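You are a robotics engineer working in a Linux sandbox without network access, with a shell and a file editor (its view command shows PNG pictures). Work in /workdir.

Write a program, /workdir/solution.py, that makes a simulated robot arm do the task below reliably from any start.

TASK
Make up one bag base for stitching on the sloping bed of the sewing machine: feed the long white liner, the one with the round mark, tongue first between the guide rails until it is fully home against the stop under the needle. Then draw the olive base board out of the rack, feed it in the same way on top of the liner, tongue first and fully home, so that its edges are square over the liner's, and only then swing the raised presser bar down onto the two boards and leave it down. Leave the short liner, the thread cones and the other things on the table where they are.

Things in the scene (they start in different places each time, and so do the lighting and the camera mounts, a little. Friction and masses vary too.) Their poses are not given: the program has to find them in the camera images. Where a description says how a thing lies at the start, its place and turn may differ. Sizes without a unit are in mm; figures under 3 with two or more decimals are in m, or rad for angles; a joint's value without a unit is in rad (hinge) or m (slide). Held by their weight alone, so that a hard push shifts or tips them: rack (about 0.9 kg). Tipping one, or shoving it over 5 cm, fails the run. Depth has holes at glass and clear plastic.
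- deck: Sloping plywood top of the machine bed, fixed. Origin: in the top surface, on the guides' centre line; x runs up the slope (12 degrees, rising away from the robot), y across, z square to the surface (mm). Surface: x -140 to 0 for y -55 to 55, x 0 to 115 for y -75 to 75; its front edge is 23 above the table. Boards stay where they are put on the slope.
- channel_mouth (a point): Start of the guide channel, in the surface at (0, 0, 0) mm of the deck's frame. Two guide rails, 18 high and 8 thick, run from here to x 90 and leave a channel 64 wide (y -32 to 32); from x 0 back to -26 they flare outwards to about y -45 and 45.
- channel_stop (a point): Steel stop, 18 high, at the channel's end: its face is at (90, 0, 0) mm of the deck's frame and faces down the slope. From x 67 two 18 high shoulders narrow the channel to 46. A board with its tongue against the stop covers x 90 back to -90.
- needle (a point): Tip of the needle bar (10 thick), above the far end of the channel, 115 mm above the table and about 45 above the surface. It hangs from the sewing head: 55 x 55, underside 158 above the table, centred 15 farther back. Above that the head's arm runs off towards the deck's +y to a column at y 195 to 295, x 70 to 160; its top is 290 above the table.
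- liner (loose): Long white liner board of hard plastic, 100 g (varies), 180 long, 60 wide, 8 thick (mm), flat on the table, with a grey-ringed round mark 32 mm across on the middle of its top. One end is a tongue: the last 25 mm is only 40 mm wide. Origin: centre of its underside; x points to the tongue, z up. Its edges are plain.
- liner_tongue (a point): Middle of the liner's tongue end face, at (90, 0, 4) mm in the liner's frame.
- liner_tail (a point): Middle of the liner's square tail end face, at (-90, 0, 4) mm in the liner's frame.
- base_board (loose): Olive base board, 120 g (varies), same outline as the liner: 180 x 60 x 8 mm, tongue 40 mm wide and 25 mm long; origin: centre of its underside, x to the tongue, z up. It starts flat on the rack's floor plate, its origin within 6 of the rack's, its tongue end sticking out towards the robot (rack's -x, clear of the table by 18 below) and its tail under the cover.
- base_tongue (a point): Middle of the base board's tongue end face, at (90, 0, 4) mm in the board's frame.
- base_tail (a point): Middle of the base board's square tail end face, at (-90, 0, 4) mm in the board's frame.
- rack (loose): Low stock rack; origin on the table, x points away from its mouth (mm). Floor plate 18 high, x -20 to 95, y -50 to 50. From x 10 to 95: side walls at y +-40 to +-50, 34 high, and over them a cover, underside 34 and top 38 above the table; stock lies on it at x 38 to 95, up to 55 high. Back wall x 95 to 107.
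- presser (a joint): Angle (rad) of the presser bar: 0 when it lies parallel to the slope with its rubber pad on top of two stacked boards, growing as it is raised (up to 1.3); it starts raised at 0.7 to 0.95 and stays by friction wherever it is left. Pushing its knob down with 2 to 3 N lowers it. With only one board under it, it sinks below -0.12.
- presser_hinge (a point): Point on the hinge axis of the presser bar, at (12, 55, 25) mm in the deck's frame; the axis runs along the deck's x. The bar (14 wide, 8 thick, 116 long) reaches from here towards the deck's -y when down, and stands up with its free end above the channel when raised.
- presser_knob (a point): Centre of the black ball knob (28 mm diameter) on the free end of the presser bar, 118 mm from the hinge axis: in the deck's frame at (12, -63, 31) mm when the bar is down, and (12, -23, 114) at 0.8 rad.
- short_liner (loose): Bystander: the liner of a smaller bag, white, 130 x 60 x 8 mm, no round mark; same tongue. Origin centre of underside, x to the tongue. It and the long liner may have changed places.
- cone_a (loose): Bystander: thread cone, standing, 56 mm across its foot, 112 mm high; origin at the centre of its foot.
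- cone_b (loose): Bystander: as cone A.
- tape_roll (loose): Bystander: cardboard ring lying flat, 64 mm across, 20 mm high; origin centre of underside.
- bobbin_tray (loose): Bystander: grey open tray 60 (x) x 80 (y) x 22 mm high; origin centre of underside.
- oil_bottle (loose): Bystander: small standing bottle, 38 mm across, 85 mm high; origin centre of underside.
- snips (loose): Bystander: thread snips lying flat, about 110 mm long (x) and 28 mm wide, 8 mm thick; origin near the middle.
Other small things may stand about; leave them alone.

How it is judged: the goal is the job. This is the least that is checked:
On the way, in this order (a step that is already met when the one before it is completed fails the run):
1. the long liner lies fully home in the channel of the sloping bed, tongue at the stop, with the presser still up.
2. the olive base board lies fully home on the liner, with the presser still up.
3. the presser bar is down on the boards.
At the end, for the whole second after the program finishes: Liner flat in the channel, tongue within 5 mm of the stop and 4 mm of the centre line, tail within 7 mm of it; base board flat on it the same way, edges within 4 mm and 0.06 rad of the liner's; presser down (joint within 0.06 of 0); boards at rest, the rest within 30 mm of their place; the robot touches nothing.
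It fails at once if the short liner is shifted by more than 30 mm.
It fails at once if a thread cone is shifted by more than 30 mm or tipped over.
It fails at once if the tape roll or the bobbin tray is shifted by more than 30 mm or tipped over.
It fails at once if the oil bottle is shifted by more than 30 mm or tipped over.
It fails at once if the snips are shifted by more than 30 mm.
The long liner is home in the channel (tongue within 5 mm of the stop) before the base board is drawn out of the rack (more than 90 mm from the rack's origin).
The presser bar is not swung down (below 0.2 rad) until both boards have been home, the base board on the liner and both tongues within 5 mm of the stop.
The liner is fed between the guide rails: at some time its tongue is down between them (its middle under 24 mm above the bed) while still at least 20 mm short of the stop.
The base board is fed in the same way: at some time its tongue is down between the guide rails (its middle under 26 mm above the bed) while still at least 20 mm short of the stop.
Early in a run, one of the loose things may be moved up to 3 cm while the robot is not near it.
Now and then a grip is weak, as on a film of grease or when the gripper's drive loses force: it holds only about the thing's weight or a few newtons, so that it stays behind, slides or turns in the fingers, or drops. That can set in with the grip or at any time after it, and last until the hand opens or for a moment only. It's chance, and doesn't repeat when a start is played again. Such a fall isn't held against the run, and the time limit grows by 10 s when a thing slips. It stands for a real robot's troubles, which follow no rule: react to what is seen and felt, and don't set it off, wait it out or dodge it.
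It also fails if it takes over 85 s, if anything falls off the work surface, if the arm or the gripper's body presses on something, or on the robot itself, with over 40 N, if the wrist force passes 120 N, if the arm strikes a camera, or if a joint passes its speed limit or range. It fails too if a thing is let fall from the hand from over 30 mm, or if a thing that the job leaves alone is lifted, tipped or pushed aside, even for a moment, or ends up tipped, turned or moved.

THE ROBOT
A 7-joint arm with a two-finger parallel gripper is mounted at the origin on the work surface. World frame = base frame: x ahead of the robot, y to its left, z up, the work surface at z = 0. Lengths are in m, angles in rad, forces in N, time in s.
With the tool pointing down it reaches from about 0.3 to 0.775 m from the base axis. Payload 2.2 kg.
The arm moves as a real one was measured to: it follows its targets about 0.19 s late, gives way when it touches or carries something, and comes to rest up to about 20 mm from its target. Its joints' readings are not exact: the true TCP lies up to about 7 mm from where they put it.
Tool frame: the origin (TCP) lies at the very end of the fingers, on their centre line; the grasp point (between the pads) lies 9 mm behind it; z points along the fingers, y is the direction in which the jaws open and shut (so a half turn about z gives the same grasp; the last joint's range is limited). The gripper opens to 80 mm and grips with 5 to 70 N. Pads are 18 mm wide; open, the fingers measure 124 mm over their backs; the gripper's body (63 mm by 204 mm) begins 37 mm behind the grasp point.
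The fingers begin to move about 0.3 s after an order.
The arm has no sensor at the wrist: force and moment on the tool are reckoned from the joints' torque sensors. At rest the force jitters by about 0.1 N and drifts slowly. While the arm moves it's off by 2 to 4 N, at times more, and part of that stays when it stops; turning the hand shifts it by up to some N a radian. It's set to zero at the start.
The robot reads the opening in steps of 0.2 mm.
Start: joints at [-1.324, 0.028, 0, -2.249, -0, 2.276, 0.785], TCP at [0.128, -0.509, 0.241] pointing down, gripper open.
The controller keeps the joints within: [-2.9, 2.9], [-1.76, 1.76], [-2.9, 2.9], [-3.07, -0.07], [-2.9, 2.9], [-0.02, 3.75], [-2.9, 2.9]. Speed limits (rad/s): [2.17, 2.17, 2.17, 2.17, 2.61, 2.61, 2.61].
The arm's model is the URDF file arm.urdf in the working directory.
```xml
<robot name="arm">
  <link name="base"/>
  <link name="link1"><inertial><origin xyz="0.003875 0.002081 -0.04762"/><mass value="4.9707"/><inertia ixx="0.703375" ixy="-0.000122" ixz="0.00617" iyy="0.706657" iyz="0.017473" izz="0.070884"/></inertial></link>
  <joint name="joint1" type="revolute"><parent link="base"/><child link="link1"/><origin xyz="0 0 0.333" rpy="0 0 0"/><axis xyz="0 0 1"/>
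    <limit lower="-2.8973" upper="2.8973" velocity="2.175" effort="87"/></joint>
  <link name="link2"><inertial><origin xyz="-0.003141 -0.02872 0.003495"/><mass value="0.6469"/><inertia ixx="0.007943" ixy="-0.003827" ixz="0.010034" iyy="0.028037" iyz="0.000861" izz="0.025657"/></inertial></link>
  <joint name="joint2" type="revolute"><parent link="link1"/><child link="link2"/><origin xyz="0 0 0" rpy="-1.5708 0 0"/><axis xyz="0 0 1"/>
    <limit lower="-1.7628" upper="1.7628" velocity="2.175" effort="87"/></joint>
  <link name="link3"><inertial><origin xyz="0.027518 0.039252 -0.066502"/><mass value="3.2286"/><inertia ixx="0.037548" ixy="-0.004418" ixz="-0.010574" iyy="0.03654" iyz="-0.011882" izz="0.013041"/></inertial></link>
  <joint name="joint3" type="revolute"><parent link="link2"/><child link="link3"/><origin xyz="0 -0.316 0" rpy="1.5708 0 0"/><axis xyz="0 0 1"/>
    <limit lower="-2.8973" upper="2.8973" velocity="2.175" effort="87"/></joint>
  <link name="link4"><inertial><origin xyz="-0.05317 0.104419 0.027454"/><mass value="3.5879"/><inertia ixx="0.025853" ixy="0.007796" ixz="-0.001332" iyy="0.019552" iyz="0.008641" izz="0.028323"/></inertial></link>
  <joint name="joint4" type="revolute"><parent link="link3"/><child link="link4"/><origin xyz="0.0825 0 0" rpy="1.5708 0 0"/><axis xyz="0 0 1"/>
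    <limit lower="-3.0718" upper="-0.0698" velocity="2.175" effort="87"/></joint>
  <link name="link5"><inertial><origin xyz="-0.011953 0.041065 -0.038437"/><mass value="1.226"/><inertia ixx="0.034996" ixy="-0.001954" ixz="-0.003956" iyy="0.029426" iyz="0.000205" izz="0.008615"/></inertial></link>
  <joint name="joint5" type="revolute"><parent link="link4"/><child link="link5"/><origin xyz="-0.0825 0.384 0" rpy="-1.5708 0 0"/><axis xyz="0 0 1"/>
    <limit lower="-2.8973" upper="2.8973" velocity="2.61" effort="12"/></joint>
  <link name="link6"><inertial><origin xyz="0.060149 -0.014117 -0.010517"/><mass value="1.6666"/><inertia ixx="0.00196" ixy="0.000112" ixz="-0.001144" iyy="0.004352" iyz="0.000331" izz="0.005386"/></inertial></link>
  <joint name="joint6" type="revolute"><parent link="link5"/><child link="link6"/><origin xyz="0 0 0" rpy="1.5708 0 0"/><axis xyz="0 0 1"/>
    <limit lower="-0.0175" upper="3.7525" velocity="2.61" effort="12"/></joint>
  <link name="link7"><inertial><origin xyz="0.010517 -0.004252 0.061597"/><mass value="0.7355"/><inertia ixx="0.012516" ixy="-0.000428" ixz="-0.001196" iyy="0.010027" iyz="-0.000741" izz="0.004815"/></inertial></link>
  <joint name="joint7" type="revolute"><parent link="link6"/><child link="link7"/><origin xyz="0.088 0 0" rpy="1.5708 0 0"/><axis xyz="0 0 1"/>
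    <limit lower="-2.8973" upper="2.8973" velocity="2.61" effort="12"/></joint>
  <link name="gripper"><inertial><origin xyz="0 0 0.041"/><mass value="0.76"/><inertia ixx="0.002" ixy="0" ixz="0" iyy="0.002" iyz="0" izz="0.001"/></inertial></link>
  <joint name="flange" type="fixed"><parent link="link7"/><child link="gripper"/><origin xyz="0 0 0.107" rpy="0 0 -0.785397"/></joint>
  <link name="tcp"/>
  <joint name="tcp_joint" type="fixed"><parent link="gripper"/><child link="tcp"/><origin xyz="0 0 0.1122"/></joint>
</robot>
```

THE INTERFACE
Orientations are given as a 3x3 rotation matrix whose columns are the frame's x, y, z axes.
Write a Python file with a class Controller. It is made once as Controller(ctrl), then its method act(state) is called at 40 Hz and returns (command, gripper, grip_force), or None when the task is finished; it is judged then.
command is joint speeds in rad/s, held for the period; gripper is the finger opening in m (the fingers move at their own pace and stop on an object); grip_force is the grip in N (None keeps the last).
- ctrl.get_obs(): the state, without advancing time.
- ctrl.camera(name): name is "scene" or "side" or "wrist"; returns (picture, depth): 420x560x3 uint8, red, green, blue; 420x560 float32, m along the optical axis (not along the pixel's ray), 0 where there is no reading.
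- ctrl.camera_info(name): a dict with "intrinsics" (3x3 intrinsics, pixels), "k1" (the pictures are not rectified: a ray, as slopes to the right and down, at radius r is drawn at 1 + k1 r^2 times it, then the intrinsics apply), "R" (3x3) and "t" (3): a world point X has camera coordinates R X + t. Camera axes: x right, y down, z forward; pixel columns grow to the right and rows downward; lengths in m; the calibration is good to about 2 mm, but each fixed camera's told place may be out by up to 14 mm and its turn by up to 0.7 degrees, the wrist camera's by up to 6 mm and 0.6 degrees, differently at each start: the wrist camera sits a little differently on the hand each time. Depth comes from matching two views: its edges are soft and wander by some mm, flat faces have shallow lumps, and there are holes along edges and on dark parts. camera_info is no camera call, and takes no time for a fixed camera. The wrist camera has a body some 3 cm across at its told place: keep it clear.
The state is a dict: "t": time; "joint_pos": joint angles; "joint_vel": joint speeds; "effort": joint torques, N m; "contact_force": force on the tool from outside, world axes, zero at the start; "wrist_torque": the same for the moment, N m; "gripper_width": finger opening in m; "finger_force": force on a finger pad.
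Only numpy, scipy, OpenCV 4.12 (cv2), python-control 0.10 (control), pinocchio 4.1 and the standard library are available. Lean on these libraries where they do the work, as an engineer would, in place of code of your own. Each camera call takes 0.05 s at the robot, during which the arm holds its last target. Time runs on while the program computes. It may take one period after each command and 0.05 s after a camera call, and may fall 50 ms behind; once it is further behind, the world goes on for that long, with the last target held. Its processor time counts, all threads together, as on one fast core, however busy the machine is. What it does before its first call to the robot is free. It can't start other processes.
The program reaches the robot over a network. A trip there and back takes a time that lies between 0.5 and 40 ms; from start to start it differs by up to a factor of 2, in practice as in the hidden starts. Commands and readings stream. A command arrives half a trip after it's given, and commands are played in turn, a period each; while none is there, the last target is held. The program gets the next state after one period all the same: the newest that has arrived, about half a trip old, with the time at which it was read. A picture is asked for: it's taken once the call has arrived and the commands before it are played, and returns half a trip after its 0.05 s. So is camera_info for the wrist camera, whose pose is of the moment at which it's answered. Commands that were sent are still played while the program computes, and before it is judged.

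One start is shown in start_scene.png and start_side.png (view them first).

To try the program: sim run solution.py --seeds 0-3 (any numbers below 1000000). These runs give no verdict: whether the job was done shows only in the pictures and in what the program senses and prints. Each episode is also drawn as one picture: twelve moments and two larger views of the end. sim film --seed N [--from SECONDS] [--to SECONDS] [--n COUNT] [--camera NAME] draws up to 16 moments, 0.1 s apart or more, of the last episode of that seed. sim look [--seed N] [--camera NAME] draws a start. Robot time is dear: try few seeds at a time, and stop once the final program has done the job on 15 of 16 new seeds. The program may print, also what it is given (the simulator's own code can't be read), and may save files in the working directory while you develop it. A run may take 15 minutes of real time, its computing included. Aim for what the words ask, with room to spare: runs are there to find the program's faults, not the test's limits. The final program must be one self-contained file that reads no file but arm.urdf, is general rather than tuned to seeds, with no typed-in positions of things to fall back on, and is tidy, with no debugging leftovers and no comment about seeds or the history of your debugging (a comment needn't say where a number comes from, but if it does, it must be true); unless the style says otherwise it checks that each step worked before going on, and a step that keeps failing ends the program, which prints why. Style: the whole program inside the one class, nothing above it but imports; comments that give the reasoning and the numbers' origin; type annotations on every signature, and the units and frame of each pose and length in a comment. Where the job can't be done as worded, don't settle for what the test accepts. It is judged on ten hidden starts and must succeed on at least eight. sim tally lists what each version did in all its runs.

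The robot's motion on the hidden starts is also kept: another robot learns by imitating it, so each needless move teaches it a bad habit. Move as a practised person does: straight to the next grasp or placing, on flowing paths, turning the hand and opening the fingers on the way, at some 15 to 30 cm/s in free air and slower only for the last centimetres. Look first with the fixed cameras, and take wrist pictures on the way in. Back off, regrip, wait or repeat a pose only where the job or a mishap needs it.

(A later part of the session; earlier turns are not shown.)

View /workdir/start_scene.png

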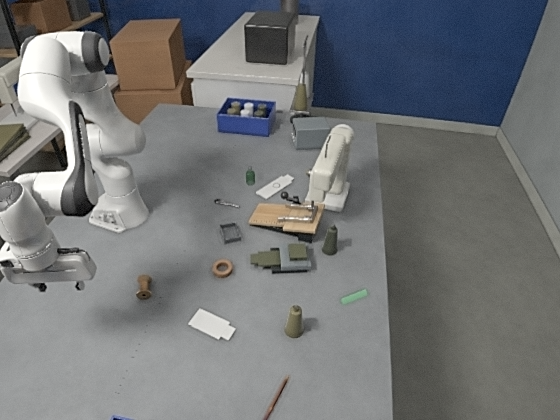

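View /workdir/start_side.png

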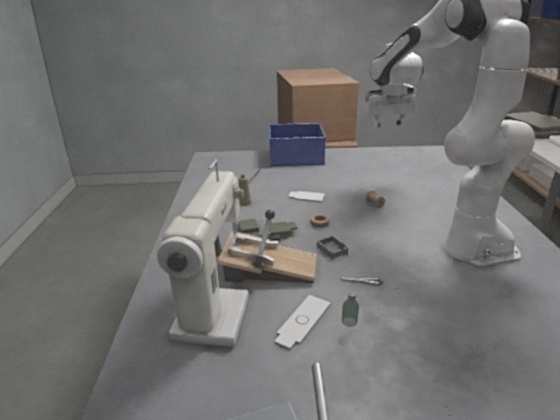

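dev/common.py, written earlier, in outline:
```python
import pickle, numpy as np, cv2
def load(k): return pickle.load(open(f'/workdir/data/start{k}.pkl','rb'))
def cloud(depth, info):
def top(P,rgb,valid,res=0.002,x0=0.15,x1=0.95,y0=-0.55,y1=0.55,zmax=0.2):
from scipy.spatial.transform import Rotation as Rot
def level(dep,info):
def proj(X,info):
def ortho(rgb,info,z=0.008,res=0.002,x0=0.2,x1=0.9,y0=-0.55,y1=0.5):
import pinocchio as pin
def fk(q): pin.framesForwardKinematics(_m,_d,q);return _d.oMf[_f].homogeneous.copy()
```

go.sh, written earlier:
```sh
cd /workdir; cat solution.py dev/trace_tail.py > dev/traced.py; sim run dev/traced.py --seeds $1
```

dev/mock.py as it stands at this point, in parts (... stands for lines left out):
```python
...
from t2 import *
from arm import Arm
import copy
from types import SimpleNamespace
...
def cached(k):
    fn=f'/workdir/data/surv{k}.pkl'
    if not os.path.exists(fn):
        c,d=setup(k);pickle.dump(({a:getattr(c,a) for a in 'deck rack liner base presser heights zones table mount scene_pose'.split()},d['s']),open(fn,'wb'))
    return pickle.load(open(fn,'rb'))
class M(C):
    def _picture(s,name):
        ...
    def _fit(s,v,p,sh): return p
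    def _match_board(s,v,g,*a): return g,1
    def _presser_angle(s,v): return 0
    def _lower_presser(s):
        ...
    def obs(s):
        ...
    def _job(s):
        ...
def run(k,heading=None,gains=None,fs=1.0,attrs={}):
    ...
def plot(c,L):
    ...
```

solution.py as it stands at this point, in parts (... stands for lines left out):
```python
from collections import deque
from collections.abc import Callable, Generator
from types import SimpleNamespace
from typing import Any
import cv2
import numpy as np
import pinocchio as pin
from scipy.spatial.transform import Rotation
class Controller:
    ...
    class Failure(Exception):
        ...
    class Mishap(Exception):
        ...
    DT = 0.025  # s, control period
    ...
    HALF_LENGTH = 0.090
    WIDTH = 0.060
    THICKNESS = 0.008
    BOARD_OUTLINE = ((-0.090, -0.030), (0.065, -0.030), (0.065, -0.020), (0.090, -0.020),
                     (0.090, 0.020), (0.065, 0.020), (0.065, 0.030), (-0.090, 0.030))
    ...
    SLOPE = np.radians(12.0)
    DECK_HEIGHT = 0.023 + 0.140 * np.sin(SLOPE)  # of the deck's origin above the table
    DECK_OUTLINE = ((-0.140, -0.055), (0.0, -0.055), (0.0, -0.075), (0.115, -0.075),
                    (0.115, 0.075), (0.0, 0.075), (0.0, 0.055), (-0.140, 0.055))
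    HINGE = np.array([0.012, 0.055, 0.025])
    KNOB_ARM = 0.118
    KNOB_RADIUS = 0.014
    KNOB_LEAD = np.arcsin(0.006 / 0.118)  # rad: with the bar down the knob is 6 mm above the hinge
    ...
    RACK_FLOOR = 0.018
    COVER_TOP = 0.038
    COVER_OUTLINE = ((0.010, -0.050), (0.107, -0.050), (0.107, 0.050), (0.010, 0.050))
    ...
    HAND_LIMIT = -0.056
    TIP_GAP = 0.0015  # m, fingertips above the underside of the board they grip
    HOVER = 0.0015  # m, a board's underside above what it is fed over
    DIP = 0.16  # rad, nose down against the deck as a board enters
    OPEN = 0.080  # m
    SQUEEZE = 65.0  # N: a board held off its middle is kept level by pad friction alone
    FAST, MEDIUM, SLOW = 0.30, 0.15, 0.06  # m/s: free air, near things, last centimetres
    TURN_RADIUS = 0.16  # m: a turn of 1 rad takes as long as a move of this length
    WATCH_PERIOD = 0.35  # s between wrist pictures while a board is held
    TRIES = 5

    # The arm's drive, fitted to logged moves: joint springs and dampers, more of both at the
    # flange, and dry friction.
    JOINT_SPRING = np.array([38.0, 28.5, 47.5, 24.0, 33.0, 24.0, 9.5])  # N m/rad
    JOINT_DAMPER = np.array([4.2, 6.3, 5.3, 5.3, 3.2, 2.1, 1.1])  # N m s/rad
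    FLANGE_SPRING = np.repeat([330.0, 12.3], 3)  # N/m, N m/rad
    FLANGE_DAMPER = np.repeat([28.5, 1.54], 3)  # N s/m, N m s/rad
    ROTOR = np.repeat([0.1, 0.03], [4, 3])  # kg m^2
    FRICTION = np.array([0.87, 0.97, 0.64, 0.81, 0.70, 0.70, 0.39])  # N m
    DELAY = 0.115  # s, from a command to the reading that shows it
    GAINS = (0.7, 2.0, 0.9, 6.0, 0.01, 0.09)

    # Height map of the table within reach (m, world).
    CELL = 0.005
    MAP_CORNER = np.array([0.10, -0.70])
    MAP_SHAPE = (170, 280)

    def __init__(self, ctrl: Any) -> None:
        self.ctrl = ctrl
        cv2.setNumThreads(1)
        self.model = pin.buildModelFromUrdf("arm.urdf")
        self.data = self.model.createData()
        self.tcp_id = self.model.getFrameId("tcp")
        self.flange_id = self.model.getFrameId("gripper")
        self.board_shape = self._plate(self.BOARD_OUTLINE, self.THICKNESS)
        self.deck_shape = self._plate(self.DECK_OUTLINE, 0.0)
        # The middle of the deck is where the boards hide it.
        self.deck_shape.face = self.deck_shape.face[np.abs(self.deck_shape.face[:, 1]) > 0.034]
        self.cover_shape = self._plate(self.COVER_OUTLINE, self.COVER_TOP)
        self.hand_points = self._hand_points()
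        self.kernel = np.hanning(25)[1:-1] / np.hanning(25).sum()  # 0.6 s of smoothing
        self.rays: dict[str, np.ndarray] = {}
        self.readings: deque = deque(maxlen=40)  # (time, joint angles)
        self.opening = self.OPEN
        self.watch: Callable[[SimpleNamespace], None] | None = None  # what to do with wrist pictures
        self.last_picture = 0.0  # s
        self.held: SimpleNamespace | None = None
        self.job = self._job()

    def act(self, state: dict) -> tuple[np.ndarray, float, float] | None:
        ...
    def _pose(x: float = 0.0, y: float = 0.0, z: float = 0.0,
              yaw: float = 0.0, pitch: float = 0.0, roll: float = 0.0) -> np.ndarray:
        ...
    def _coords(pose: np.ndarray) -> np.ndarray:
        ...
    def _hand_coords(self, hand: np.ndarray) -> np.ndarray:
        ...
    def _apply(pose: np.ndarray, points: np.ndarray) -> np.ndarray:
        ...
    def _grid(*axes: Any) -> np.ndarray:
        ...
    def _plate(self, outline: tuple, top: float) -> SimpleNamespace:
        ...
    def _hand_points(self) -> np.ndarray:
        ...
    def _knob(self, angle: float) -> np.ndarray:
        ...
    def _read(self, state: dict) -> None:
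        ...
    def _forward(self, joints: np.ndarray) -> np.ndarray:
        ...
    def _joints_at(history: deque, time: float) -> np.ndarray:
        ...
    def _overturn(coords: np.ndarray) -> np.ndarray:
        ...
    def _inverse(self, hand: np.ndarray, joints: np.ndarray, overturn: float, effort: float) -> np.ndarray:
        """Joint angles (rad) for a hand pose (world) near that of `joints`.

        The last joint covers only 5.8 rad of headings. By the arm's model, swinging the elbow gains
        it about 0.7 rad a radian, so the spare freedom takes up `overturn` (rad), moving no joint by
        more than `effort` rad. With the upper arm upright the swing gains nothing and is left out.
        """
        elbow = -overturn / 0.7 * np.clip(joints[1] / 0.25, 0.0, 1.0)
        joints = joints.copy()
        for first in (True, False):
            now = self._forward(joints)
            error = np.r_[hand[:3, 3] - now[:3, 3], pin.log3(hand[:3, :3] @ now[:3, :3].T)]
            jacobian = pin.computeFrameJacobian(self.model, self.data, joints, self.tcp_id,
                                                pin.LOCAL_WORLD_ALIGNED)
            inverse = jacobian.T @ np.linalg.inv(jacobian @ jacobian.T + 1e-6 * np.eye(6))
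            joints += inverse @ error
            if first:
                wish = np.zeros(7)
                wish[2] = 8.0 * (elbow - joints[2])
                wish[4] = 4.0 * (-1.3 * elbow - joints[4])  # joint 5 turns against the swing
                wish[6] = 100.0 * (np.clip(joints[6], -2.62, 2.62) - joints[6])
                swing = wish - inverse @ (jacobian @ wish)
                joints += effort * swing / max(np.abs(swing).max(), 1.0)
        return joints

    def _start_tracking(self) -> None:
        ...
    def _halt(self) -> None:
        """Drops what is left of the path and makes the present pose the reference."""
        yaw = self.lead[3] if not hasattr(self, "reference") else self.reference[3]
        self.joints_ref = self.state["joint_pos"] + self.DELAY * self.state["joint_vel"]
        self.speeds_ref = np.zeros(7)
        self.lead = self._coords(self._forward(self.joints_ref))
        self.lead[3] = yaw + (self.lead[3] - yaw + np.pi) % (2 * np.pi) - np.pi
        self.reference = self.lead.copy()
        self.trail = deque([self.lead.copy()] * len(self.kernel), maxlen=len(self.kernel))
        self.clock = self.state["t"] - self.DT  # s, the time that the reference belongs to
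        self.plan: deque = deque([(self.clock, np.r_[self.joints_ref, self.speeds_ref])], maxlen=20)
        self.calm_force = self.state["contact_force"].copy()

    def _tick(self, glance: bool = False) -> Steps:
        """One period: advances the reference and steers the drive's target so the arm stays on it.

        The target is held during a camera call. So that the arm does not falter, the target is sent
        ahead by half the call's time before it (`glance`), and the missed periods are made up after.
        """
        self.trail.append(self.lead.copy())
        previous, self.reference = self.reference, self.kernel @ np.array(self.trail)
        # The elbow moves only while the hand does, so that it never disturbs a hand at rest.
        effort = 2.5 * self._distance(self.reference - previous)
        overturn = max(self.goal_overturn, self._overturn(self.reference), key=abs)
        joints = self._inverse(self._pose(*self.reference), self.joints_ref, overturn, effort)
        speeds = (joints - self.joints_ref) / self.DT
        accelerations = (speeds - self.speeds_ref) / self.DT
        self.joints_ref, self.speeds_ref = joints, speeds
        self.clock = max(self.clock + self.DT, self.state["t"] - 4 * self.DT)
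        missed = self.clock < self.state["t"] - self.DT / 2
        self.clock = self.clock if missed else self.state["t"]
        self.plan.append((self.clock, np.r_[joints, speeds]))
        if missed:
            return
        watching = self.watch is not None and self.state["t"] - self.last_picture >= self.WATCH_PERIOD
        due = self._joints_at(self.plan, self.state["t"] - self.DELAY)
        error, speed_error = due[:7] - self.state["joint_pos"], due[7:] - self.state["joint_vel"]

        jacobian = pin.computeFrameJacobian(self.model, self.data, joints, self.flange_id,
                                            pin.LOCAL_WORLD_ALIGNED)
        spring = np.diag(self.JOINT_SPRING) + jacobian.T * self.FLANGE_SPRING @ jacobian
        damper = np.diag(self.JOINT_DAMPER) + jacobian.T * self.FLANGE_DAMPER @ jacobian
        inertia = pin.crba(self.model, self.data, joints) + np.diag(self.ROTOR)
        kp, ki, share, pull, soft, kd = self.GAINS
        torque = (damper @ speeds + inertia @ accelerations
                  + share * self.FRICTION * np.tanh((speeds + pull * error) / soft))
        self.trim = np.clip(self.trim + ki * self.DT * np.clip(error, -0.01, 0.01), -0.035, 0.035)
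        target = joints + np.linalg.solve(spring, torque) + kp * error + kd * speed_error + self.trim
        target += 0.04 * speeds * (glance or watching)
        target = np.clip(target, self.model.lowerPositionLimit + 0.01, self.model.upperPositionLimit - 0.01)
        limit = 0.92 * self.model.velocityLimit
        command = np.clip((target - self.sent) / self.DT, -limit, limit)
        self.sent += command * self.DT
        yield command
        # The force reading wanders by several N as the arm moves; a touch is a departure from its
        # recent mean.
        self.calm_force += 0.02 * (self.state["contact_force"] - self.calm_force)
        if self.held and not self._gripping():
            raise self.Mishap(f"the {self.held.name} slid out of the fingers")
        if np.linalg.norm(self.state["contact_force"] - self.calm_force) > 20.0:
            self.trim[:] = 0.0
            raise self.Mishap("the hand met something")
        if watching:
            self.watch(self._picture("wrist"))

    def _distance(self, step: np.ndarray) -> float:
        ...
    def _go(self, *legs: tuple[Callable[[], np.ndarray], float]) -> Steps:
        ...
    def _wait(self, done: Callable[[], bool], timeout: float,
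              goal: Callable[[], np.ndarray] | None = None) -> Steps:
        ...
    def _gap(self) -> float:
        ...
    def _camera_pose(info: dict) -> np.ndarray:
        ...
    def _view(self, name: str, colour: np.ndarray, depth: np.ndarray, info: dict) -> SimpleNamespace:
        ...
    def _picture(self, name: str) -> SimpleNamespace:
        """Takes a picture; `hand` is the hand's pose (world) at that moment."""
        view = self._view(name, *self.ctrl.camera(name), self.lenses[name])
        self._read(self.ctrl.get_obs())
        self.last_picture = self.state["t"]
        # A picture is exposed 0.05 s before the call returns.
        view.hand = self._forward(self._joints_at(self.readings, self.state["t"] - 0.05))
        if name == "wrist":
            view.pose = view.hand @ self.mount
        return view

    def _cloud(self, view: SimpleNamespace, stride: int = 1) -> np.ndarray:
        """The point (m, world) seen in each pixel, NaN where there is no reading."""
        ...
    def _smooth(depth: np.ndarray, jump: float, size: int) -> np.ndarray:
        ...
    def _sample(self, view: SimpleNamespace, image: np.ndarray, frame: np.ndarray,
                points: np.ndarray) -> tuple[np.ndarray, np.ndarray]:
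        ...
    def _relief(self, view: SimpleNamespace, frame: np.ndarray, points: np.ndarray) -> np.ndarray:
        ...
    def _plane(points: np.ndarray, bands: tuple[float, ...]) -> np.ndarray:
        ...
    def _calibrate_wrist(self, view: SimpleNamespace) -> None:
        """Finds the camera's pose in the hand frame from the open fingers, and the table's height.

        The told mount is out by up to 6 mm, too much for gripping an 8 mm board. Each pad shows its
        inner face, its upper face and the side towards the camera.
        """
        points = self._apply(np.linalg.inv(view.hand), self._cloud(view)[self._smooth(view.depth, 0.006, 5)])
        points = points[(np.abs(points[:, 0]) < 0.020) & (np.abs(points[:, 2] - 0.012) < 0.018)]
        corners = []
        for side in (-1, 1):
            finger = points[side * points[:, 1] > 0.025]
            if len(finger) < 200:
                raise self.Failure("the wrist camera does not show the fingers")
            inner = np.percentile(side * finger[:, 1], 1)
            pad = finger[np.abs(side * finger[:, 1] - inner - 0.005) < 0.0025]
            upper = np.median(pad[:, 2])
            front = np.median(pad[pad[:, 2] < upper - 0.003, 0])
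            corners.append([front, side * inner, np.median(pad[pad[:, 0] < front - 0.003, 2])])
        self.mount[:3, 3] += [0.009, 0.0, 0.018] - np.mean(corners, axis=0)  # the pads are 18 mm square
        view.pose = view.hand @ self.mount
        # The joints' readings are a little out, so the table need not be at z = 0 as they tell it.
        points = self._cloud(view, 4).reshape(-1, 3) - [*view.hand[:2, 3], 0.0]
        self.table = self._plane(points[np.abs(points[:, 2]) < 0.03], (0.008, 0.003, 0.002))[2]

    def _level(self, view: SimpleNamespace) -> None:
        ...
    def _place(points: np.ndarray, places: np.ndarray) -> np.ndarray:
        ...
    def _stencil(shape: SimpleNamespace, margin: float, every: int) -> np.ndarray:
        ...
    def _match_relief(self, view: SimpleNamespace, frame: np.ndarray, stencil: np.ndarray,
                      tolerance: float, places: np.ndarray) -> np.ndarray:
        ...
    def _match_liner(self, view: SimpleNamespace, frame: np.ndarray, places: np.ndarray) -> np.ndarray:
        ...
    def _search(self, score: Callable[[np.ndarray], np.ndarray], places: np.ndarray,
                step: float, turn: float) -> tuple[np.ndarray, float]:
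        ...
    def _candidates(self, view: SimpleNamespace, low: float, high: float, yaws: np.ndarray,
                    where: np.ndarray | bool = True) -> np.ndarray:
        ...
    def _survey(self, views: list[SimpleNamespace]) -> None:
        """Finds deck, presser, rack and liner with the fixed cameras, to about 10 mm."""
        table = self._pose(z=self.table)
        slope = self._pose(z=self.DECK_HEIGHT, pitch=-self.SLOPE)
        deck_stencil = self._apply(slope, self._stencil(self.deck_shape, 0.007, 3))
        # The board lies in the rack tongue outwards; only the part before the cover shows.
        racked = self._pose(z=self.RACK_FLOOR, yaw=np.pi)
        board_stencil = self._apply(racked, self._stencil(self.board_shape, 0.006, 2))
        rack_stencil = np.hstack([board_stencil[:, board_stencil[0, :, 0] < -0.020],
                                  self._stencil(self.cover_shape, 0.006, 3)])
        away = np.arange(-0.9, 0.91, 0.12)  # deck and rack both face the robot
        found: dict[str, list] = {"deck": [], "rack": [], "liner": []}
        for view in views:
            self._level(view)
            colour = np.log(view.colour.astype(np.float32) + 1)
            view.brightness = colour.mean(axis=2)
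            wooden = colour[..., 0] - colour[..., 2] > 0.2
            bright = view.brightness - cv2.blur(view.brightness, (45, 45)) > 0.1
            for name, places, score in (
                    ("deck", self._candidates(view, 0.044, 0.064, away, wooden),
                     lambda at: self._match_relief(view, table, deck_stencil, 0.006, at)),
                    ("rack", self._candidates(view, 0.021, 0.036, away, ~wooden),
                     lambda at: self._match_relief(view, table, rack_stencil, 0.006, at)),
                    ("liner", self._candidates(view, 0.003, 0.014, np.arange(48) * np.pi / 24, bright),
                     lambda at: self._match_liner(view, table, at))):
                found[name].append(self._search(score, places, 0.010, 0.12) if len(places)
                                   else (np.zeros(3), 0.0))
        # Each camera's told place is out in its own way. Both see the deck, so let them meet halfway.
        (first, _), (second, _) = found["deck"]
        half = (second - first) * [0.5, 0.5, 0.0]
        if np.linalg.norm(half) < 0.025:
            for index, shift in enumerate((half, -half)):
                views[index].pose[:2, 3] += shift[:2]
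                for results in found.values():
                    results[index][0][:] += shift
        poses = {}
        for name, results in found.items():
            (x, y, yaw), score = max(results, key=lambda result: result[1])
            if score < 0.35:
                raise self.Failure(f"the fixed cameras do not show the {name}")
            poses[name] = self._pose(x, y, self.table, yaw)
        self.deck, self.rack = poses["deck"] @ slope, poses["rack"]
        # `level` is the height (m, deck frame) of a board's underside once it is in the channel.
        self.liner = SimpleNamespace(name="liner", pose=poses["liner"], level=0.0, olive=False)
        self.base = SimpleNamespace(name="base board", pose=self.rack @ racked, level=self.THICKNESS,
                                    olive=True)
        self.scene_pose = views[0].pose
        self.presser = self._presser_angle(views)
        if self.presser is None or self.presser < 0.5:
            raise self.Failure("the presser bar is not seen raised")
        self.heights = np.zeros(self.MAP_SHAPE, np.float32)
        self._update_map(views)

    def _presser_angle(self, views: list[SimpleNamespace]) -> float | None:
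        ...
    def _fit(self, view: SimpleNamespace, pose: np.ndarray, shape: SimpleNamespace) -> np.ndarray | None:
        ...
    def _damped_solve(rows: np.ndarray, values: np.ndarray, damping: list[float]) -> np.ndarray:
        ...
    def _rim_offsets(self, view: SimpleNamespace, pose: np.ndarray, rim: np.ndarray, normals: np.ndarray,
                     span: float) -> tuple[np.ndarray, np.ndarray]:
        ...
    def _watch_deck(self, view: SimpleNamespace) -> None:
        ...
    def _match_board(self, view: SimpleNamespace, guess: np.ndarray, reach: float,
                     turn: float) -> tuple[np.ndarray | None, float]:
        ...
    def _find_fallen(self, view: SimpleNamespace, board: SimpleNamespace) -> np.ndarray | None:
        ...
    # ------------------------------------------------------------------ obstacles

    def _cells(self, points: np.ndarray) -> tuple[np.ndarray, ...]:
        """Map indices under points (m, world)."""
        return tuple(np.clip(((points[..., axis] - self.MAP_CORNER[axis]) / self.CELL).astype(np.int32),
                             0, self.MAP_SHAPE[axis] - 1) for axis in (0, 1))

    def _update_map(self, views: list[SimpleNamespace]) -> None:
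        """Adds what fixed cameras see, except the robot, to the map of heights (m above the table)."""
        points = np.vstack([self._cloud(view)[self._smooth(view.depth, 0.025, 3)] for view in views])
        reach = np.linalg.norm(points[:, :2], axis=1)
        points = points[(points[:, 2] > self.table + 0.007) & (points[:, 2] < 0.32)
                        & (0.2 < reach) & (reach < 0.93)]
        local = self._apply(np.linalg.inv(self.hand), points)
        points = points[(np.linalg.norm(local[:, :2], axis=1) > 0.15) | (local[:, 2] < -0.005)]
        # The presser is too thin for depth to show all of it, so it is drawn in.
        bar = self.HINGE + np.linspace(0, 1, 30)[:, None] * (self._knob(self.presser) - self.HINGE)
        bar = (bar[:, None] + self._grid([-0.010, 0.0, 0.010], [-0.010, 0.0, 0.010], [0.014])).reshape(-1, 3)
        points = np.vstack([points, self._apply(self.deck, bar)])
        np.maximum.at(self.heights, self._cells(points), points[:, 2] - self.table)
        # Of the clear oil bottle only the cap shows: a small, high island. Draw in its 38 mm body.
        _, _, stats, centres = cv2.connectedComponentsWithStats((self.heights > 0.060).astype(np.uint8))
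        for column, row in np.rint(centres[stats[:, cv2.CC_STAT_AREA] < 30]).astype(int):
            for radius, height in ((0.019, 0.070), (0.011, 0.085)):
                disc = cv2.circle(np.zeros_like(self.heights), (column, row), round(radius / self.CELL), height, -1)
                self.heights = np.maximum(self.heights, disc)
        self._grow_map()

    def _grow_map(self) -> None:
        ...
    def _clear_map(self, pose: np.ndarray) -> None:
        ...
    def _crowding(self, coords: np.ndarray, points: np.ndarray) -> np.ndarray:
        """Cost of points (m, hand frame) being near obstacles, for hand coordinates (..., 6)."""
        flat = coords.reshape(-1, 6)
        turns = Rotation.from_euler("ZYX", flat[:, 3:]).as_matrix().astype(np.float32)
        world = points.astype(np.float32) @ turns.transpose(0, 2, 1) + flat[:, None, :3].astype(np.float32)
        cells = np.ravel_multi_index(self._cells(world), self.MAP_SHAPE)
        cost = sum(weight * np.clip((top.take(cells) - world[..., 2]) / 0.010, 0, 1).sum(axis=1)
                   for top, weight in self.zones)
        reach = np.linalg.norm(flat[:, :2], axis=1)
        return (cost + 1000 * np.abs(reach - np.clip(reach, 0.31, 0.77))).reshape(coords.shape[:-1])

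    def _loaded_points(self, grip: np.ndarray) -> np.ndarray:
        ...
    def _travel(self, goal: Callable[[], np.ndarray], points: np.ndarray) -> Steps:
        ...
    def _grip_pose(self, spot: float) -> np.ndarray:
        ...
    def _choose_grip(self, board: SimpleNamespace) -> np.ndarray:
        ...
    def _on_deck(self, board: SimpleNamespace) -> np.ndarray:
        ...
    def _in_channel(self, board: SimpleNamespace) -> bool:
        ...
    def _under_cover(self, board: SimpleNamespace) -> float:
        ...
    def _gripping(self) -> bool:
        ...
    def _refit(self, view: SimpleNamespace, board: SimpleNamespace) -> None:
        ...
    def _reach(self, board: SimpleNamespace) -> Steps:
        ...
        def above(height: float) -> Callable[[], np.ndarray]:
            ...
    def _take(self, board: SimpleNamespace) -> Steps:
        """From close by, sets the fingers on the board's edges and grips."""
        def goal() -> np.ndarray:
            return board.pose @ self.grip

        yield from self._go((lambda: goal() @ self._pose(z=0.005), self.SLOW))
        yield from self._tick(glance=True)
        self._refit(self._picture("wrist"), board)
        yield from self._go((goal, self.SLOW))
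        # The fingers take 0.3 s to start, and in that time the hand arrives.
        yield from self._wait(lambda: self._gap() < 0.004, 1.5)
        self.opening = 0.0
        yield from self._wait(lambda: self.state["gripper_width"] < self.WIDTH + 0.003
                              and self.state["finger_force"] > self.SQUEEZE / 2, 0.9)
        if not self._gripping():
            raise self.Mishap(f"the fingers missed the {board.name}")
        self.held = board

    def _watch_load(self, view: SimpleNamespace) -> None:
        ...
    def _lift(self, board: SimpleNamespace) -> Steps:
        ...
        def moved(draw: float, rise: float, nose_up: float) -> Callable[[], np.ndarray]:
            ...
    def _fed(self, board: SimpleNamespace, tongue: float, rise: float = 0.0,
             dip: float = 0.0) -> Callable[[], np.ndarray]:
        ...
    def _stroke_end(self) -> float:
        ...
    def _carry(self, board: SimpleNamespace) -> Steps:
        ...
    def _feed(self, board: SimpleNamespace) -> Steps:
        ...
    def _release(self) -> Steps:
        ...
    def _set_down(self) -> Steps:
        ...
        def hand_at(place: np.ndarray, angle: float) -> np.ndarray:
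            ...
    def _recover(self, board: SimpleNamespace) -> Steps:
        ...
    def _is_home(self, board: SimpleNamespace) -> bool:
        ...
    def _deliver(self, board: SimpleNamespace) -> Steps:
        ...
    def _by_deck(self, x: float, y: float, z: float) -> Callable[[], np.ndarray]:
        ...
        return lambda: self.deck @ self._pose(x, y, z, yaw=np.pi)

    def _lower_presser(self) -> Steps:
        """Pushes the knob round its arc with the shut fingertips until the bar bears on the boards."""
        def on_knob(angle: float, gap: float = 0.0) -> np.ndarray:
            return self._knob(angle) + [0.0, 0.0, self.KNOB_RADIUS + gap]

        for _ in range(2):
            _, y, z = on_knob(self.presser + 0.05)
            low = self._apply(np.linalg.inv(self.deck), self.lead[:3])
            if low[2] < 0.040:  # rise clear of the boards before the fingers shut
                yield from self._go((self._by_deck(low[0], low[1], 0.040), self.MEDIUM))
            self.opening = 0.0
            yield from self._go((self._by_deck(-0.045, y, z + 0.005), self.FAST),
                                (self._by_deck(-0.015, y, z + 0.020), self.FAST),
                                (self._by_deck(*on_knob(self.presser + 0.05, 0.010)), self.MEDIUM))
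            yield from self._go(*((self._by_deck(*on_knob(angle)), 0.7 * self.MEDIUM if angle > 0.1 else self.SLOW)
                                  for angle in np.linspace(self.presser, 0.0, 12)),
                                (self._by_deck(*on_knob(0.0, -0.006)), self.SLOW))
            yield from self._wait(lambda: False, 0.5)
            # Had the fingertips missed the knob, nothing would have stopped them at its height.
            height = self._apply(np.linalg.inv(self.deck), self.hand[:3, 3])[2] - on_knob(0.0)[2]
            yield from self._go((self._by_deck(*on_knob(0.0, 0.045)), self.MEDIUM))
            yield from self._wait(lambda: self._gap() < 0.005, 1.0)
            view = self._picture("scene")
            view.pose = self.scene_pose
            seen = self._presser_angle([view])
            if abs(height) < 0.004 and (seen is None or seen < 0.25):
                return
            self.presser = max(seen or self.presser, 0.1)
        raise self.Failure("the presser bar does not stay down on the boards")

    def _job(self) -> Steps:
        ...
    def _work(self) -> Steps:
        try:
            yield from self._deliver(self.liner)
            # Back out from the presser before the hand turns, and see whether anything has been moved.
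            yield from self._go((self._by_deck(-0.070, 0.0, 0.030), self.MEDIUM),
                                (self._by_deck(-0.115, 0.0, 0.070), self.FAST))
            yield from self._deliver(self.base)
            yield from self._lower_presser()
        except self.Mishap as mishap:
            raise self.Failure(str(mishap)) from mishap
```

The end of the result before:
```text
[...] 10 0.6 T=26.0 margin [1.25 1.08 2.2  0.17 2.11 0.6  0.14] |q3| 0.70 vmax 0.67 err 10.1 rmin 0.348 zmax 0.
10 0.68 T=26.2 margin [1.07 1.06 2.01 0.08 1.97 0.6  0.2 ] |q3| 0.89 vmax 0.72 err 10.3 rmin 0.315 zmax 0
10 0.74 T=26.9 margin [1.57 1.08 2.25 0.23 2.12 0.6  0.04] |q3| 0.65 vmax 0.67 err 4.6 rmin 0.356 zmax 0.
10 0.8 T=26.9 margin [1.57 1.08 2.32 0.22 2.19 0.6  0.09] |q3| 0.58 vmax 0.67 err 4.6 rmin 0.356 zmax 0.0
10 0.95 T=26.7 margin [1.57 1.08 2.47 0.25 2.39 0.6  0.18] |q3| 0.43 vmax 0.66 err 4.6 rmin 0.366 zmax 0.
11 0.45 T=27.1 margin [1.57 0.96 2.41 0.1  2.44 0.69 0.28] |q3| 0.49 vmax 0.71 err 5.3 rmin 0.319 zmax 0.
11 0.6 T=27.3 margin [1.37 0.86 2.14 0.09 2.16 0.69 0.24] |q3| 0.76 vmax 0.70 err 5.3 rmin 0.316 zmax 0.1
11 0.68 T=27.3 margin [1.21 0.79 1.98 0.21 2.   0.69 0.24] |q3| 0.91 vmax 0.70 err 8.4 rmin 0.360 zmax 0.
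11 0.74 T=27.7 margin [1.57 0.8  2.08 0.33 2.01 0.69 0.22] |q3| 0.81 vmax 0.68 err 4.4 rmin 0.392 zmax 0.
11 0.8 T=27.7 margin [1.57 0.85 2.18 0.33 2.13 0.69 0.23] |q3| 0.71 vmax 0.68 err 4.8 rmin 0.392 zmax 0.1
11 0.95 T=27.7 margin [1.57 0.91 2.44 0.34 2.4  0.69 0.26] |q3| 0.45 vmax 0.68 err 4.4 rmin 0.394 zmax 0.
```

```bash
cd /workdir/dev; cat > v9.py <<'E'
from common import *
import glob
d=pickle.load(open(glob.glob('/workdir/data/run0_*')[0],'rb'));V=[v for v in d['V'] if v[1]=='wrist'];o=[]
for v,w in ((V[0],.04),(V[4],.0296)):
    P=np.linalg.inv(v[5]);info=dict(d['lens']['wrist'],R=P[:3,:3],t=P[:3,3]);S=6
    im=cv2.resize((255*(v[2]/255.)**0.6).astype(np.uint8),None,fx=S,fy=S,interpolation=cv2.INTER_CUBIC)
    for sg in (-1,1):
      for z,col in ((0,(255,0,0)),(0.018,(0,255,0)),(0.002,(255,255,0))):
        pts=np.array([[.009,sg*(w+.012),z],[.009,sg*w,z],[-.009,sg*w,z]])@v[4][:3,:3].T+v[4][:3,3]
        cv2.polylines(im,[((proj(pts,info)+.5)*S).astype(np.int32)],False,col,1)
    o.append(np.hstack([im[275*S:,60*S:220*S],im[275*S:,340*S:500*S]]))
cv2.imwrite('../m0.png',np.vstack(o)[...,::-1])
E
python3 v9.py
```

View /workdir/m0.png

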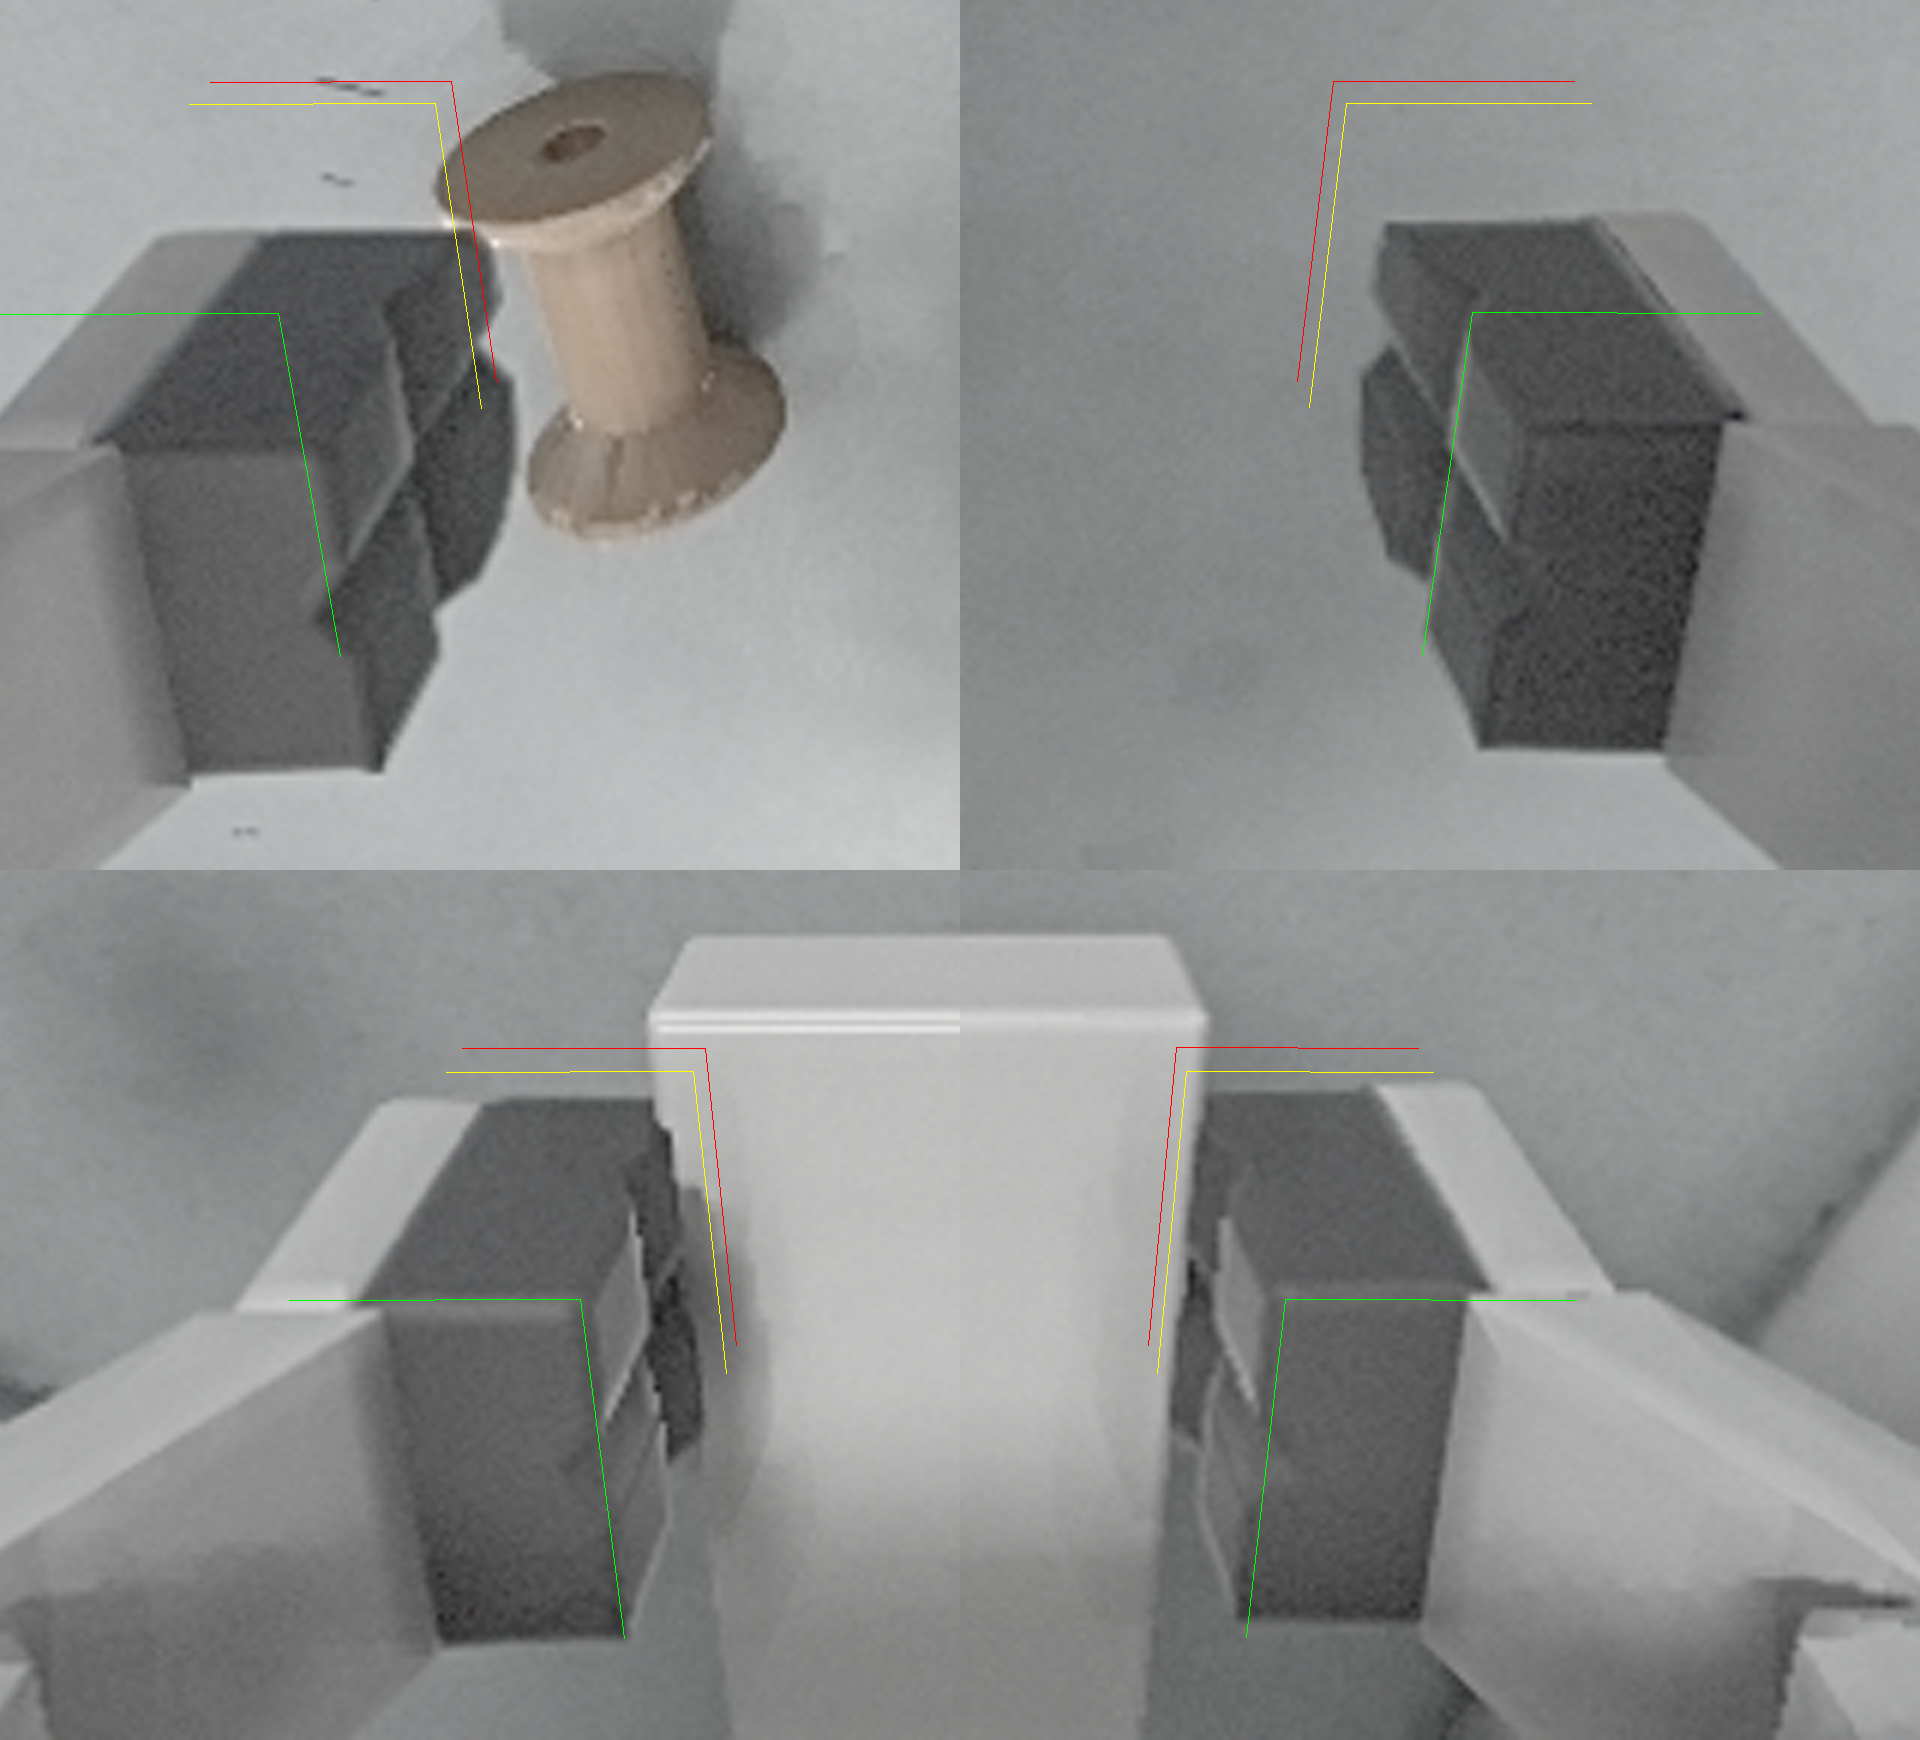

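```bash
cd /workdir; python3 - <<'E'
s=open('solution.py').read()
def rep(a,b):
    global s
    assert s.count(a)==1,(s.count(a),a)
    s=s.replace(a,b)
rep("        self.mount[:3, 3] += [0.009, 0.0, 0.018] - np.mean(corners, axis=0)  # the pads are 18 mm square\n",
    "        # A pad is 18 mm wide and, measured in the wrist pictures, 15 mm high.\n        self.mount[:3, 3] += [0.009, 0.0, 0.015] - np.mean(corners, axis=0)\n")
rep("GAINS = (0.7, 2.0, 0.9, 6.0, 0.01, 0.09)","GAINS = (0.5, 2.5, 0.92, 8.0, 0.012, 0.05)")
rep("DELAY = 0.115","DELAY = 0.12")
rep("TURN_RADIUS = 0.16","TURN_RADIUS = 0.17")
rep("limit = 0.92 *","limit = 0.88 *")
rep("lowerPositionLimit + 0.01, self.model.upperPositionLimit - 0.01","lowerPositionLimit + 0.03, self.model.upperPositionLimit - 0.03")
rep("np.clip(joints[1] / 0.25, 0.0, 1.0)","np.clip((joints[1] + 0.1) / 0.25, 0.0, 1.0)")
rep("np.clip(reach, 0.31, 0.77)","np.clip(reach, 0.33, 0.77)")
rep('''        self.calm_force += 0.02 * (self.state["contact_force"] - self.calm_force)
        if self.held and not self._gripping():
            raise self.Mishap(f"the {self.held.name} slid out of the fingers")
        if np.linalg.norm(self.state["contact_force"] - self.calm_force) > 20.0:
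''','''        self.calm_force += 0.02 * (self.state["contact_force"] - self.calm_force)
        self.touch += 0.5 * (self.state["contact_force"] - self.calm_force - self.touch)
        if self.held and not self._gripping():
            raise self.Mishap(f"the {self.held.name} slid out of the fingers")
        if np.linalg.norm(self.touch) > 18.0:
''')
rep('''        self.calm_force = self.state["contact_force"].copy()
''','''        self.calm_force, self.touch = self.state["contact_force"].copy(), np.zeros(3)  # N, world
''')
# fixed cameras keep their corrected pose
rep('''            view.pose = view.hand @ self.mount
        return view
''','''            view.pose = view.hand @ self.mount
        else:  # one array for all of a fixed camera's pictures, so that its corrections stay
            view.pose = self.fixed_poses.setdefault(name, view.pose)
        return view
''')
rep("        self.scene_pose = views[0].pose\n","")
rep('''            view = self._picture("scene")
            view.pose = self.scene_pose
            seen = self._presser_angle([view])
''','''            seen = self._presser_angle([self._picture("scene")])
''')
rep("        self.readings:","        self.fixed_poses: dict[str, np.ndarray] = {}\n        self.readings:")
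rep('''    def _update_map(self, views: list[SimpleNamespace]) -> None:
        """Adds what fixed cameras see, except the robot, to the map of heights (m above the table)."""
''','''    def _update_map(self, views: list[SimpleNamespace], ceiling: float) -> None:
        """Adds what fixed cameras see below `ceiling` m, except the hand, to the map of heights."""
''')
rep("(points[:, 2] < 0.32)","(points[:, 2] < ceiling)")
rep("        self._update_map(views)\n","        self._update_map(views, 0.32)  # the machine is 0.29 m high\n")
rep('''        self.opening = 0.0
        yield from self._wait(lambda: self.state["gripper_width"] < self.WIDTH + 0.003
''','''        self.opening = 0.0
        if not self._in_channel(board):
            # While they shut, see whether a bystander (112 mm high at most) has been moved.
            yield from self._wait(lambda: False, 0.25)
            self._update_map([self._picture("scene")], 0.13)
        yield from self._wait(lambda: self.state["gripper_width"] < self.WIDTH + 0.003
''')
rep("            # Back out from the presser before the hand turns, and see whether anything has been moved.","            # Back out from the presser before the hand turns.")
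a=s.index("        for _ in range(2):\n            _, y, z = on_knob");b=s.index("            # Had the fingertips missed")
s=s[:a]+'''        for _ in range(2):
            _, y, z = on_knob(self.presser + 0.05)
            low = self._apply(np.linalg.inv(self.deck), self.lead[:3])
            if low[2] < 0.035:  # rise clear of the boards before the fingers shut
                yield from self._go((self._by_deck(low[0], low[1], 0.035), self.MEDIUM))
            self.opening = 0.0
            yield from self._go((self._by_deck(-0.050, y, z + 0.005), 0.8 * self.FAST),
                                (self._by_deck(-0.020, y, z + 0.022), self.MEDIUM),
                                (self._by_deck(*on_knob(self.presser + 0.05, 0.012)), self.MEDIUM))
            yield from self._go(*((self._by_deck(*on_knob(angle)), 0.7 * self.MEDIUM)
                                  for angle in np.linspace(self.presser, 0.08, 10)),
                                (self._by_deck(*on_knob(0.0, -0.005)), self.SLOW / 2))
            yield from self._wait(lambda: False, 0.45)
'''+s[b:]
open('solution.py','w').write(s)
E
cd dev; rm ../data/surv*; sed -i "s/ mount scene_pose/ mount/; s/    def _presser_angle(s,v): return 0/    def _presser_angle(s,v): return 0\n    def _update_map(s,*a): pass/" mock.py;  bash go.sh 1-4
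```

```text
seed 1: ran (32.11 s, 0.46 s of it while the program computed)
  peaks (forces smoothed over 0.04 s; joint_speed as a share of its limit): {'wrist_N': 9.65, 'joint_speed': 0.64}
  printed:
    presser 0.9342133444720585 [-0.516  -0.6335  0.3002]
    5.2 grip [-7.7800e+01  5.0000e-01  2.8000e+00 -3.1415e+03  1.0000e-01 -1.0000e+00] want -0.078 w 0.059458
    10.6 liner home [-0.5 -1.1 -0.4  4.3  1.2  1. ] [-1.5 -0.7]
    15.4 grip [ 1.4200e+01  5.0000e-01  2.7000e+00 -3.1411e+03  0.0000e+00  4.0000e-01] want 0.014 w 0.059458
    21.1 base board not home [-70.2  -0.8   7.6  13.4   4.1   4.9] [-2.   0.4]
    24.3 base board not home [-0.1  1.5  7.  13.3  6.8 -1.5] [0.4 2.7]
    26.5 base board home [-0.   1.5  7.4  6.6  2.1 -2. ] [0.9 2.1]
    presser 0.022043512666474904 [ 0.011  -0.0621  0.0861]
    Done after 30.7 s: both boards are home and the presser is down.
    /workdir/data/run4_6838.pkl
seed 2: stopped at 35.47 s: the program stopped with an error, or used up its computing time (35.47 s, 0.53 s of it while the program computed)
  peaks (forces smoothed over 0.04 s; joint_speed as a share of its limit): {'wrist_N': 14.38, 'joint_speed': 0.82}
  printed:
    Traceback (most recent call last):
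      File "/workdir/dev/traced.py", line 1114, in act
        _pk.dump(d,open(fn,'wb'));print(fn)
        ~~~~~~~~^^^^^^^^^^^^^^^^^
    OSError: [Errno 27] File too large
    presser 0.8827555532570125 [-0.3185 -0.728   0.2593]
    6.3 grip [-5.8100e+01 -2.1000e+00  3.7000e+00  3.1416e+03 -2.3000e+00  4.4000e+00] want -0.058 w 0.059458
    12.2 liner home [-0.5  0.  -0.4 10.7  2.7  0.8] [-0.9  1. ]
    17.4 grip [ 1.3500e+01 -2.4000e+00  3.6000e+00 -3.1391e+03 -2.0000e+00  2.9000e+00] want 0.014 w 0.059458
    At 17.8 s the base board turned in the fingers.
    19.6 base board not home [  17.1 -400.6  -36.9 2599.3 -174.8  139.7] [-446.4 -354.9]
    21.9 grip [ 1.3600e+01 -2.9000e+00  3.5000e+00 -3.1378e+03 -2.8000e+00  2.8000e+00] want 0.014 w 0.059675
    27.9 base board not home [-70.3   0.5   7.5 -21.4   7.9  -0.7] [ 2.4 -1.5]
    31.1 base board home [-0.  -1.7  7.4 -0.1  5.5  0.3] [-1.7 -1.8]
    presser 0.030206709711289886 [ 0.0109 -0.0623  0.0861]
    Done after 35.4 s: both boards are home and the presser is down.
seed 3: ran (31.33 s, 0.49 s of it while the program computed)
  peaks (forces smoothed over 0.04 s; joint_speed as a share of its limit): {'wrist_N': 13.97, 'joint_speed': 0.53}
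  printed:
    presser 0.8924386623241827 [-0.4085 -0.6972  0.2777]
    4.1 grip [-5.8400e+01  6.0000e-01  3.0000e+00  3.1397e+03 -5.0000e-01 -1.3000e+00] want -0.058 w 0.059458
    11.2 liner home [-0.7 -0.8 -0.4  6.2  2.6  1.2] [-1.3 -0.2]
    16.3 grip [ 1.3800e+01  2.0000e-01  2.8000e+00 -3.1404e+03 -6.0000e-01  4.0000e-01] want 0.014 w 0.059458
    22.2 base board not home [-70.   -1.    7.9  -4.7   4.9   2. ] [-0.6 -1.4]
    26.0 base board home [ 1.  -0.3  7.6  6.6  4.9  2.2] [-0.9  0.3]
    presser None [ 0.0107 -0.0619  0.0856]
    Done after 29.9 s: both boards are home and the presser is down.
    /workdir/data/run1_6835.pkl
seed 4: stopped at 42.13 s: the program stopped with an error, or used up its computing time (42.13 s, 0.66 s of it while the program computed)
  peaks (forces smoothed over 0.04 s; joint_speed as a share of its limit): {'wrist_N': 11.65, 'joint_speed': 0.69}
  printed:
    Traceback (most recent call last):
      File "/workdir/dev/traced.py", line 1114, in act
        _pk.dump(d,open(fn,'wb'));print(fn)
        ~~~~~~~~^^^^^^^^^^^^^^^^^
    OSError: [Errno 27] File too large
    presser 0.9532360680158546 [-0.3344 -0.7829  0.262 ]
    4.7 grip [-5.7800e+01  4.0000e-01  2.8000e+00  3.1409e+03 -1.0000e-01 -5.0000e-01] want -0.058 w 0.059458
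    10.6 liner home [-1.  -1.2 -0.3 -6.5  2.3 -0.4] [-0.6 -1.8]
    15.5 grip [ 1.3900e+01  7.0000e-01  3.3000e+00  3.1414e+03 -2.0000e-01 -3.0000e-01] want 0.014 w 0.059458
    At 16.0 s the base board turned in the fingers.
    17.8 base board not home [  23.7 -341.3  -42.2 2936.6 -213.3   53.4] [-359.2 -323.4]
    20.0 grip [ 1.380e+01  1.000e+00  2.500e+00 -3.141e+03 -1.000e-01 -1.100e+00] want 0.014 w 0.059458
    At 20.4 s the base board turned in the fingers.
    22.2 base board not home [  26.  -336.9  -43.2 2978.5 -216.5   44.3] [-351.2 -322.6]
    24.4 grip [ 1.5900e+01  1.4000e+00  2.6000e+00  3.1397e+03 -1.0000e-01 -1.4000e+00] want 0.016 w 0.059675
    At 24.9 s the base board turned in the fingers.
    26.7 base board not home [  25.3 -336.5  -42.9 2990.1 -215.5   42.6] [-349.8 -323.3]
    28.9 grip [ 1.610e+01  6.000e-01  2.500e+00 -3.141e+03  4.000e-01 -7.000e-01] want 0.016 w 0.059675
    34.5 base board not home [-72.   -0.9   7.9   4.2   2.8  -1.2] [-1.2 -0.5]
    37.8 base board home [-0.3 -0.   7.8  6.3  2.6  3.8] [-0.6  0.5]
    presser 0.053001038335424605 [ 0.0113 -0.0625  0.0858]
    Done after 42.0 s: both boards are home and the presser is down.
seed 1 drawn, picture: /workdir/pics/film_18_1.png
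seed 2 drawn, picture: /workdir/pics/film_18_2.png
seed 3 drawn, picture: /workdir/pics/film_18_3.png
seed 4 drawn, picture: /workdir/pics/film_18_4.png
4 run
```

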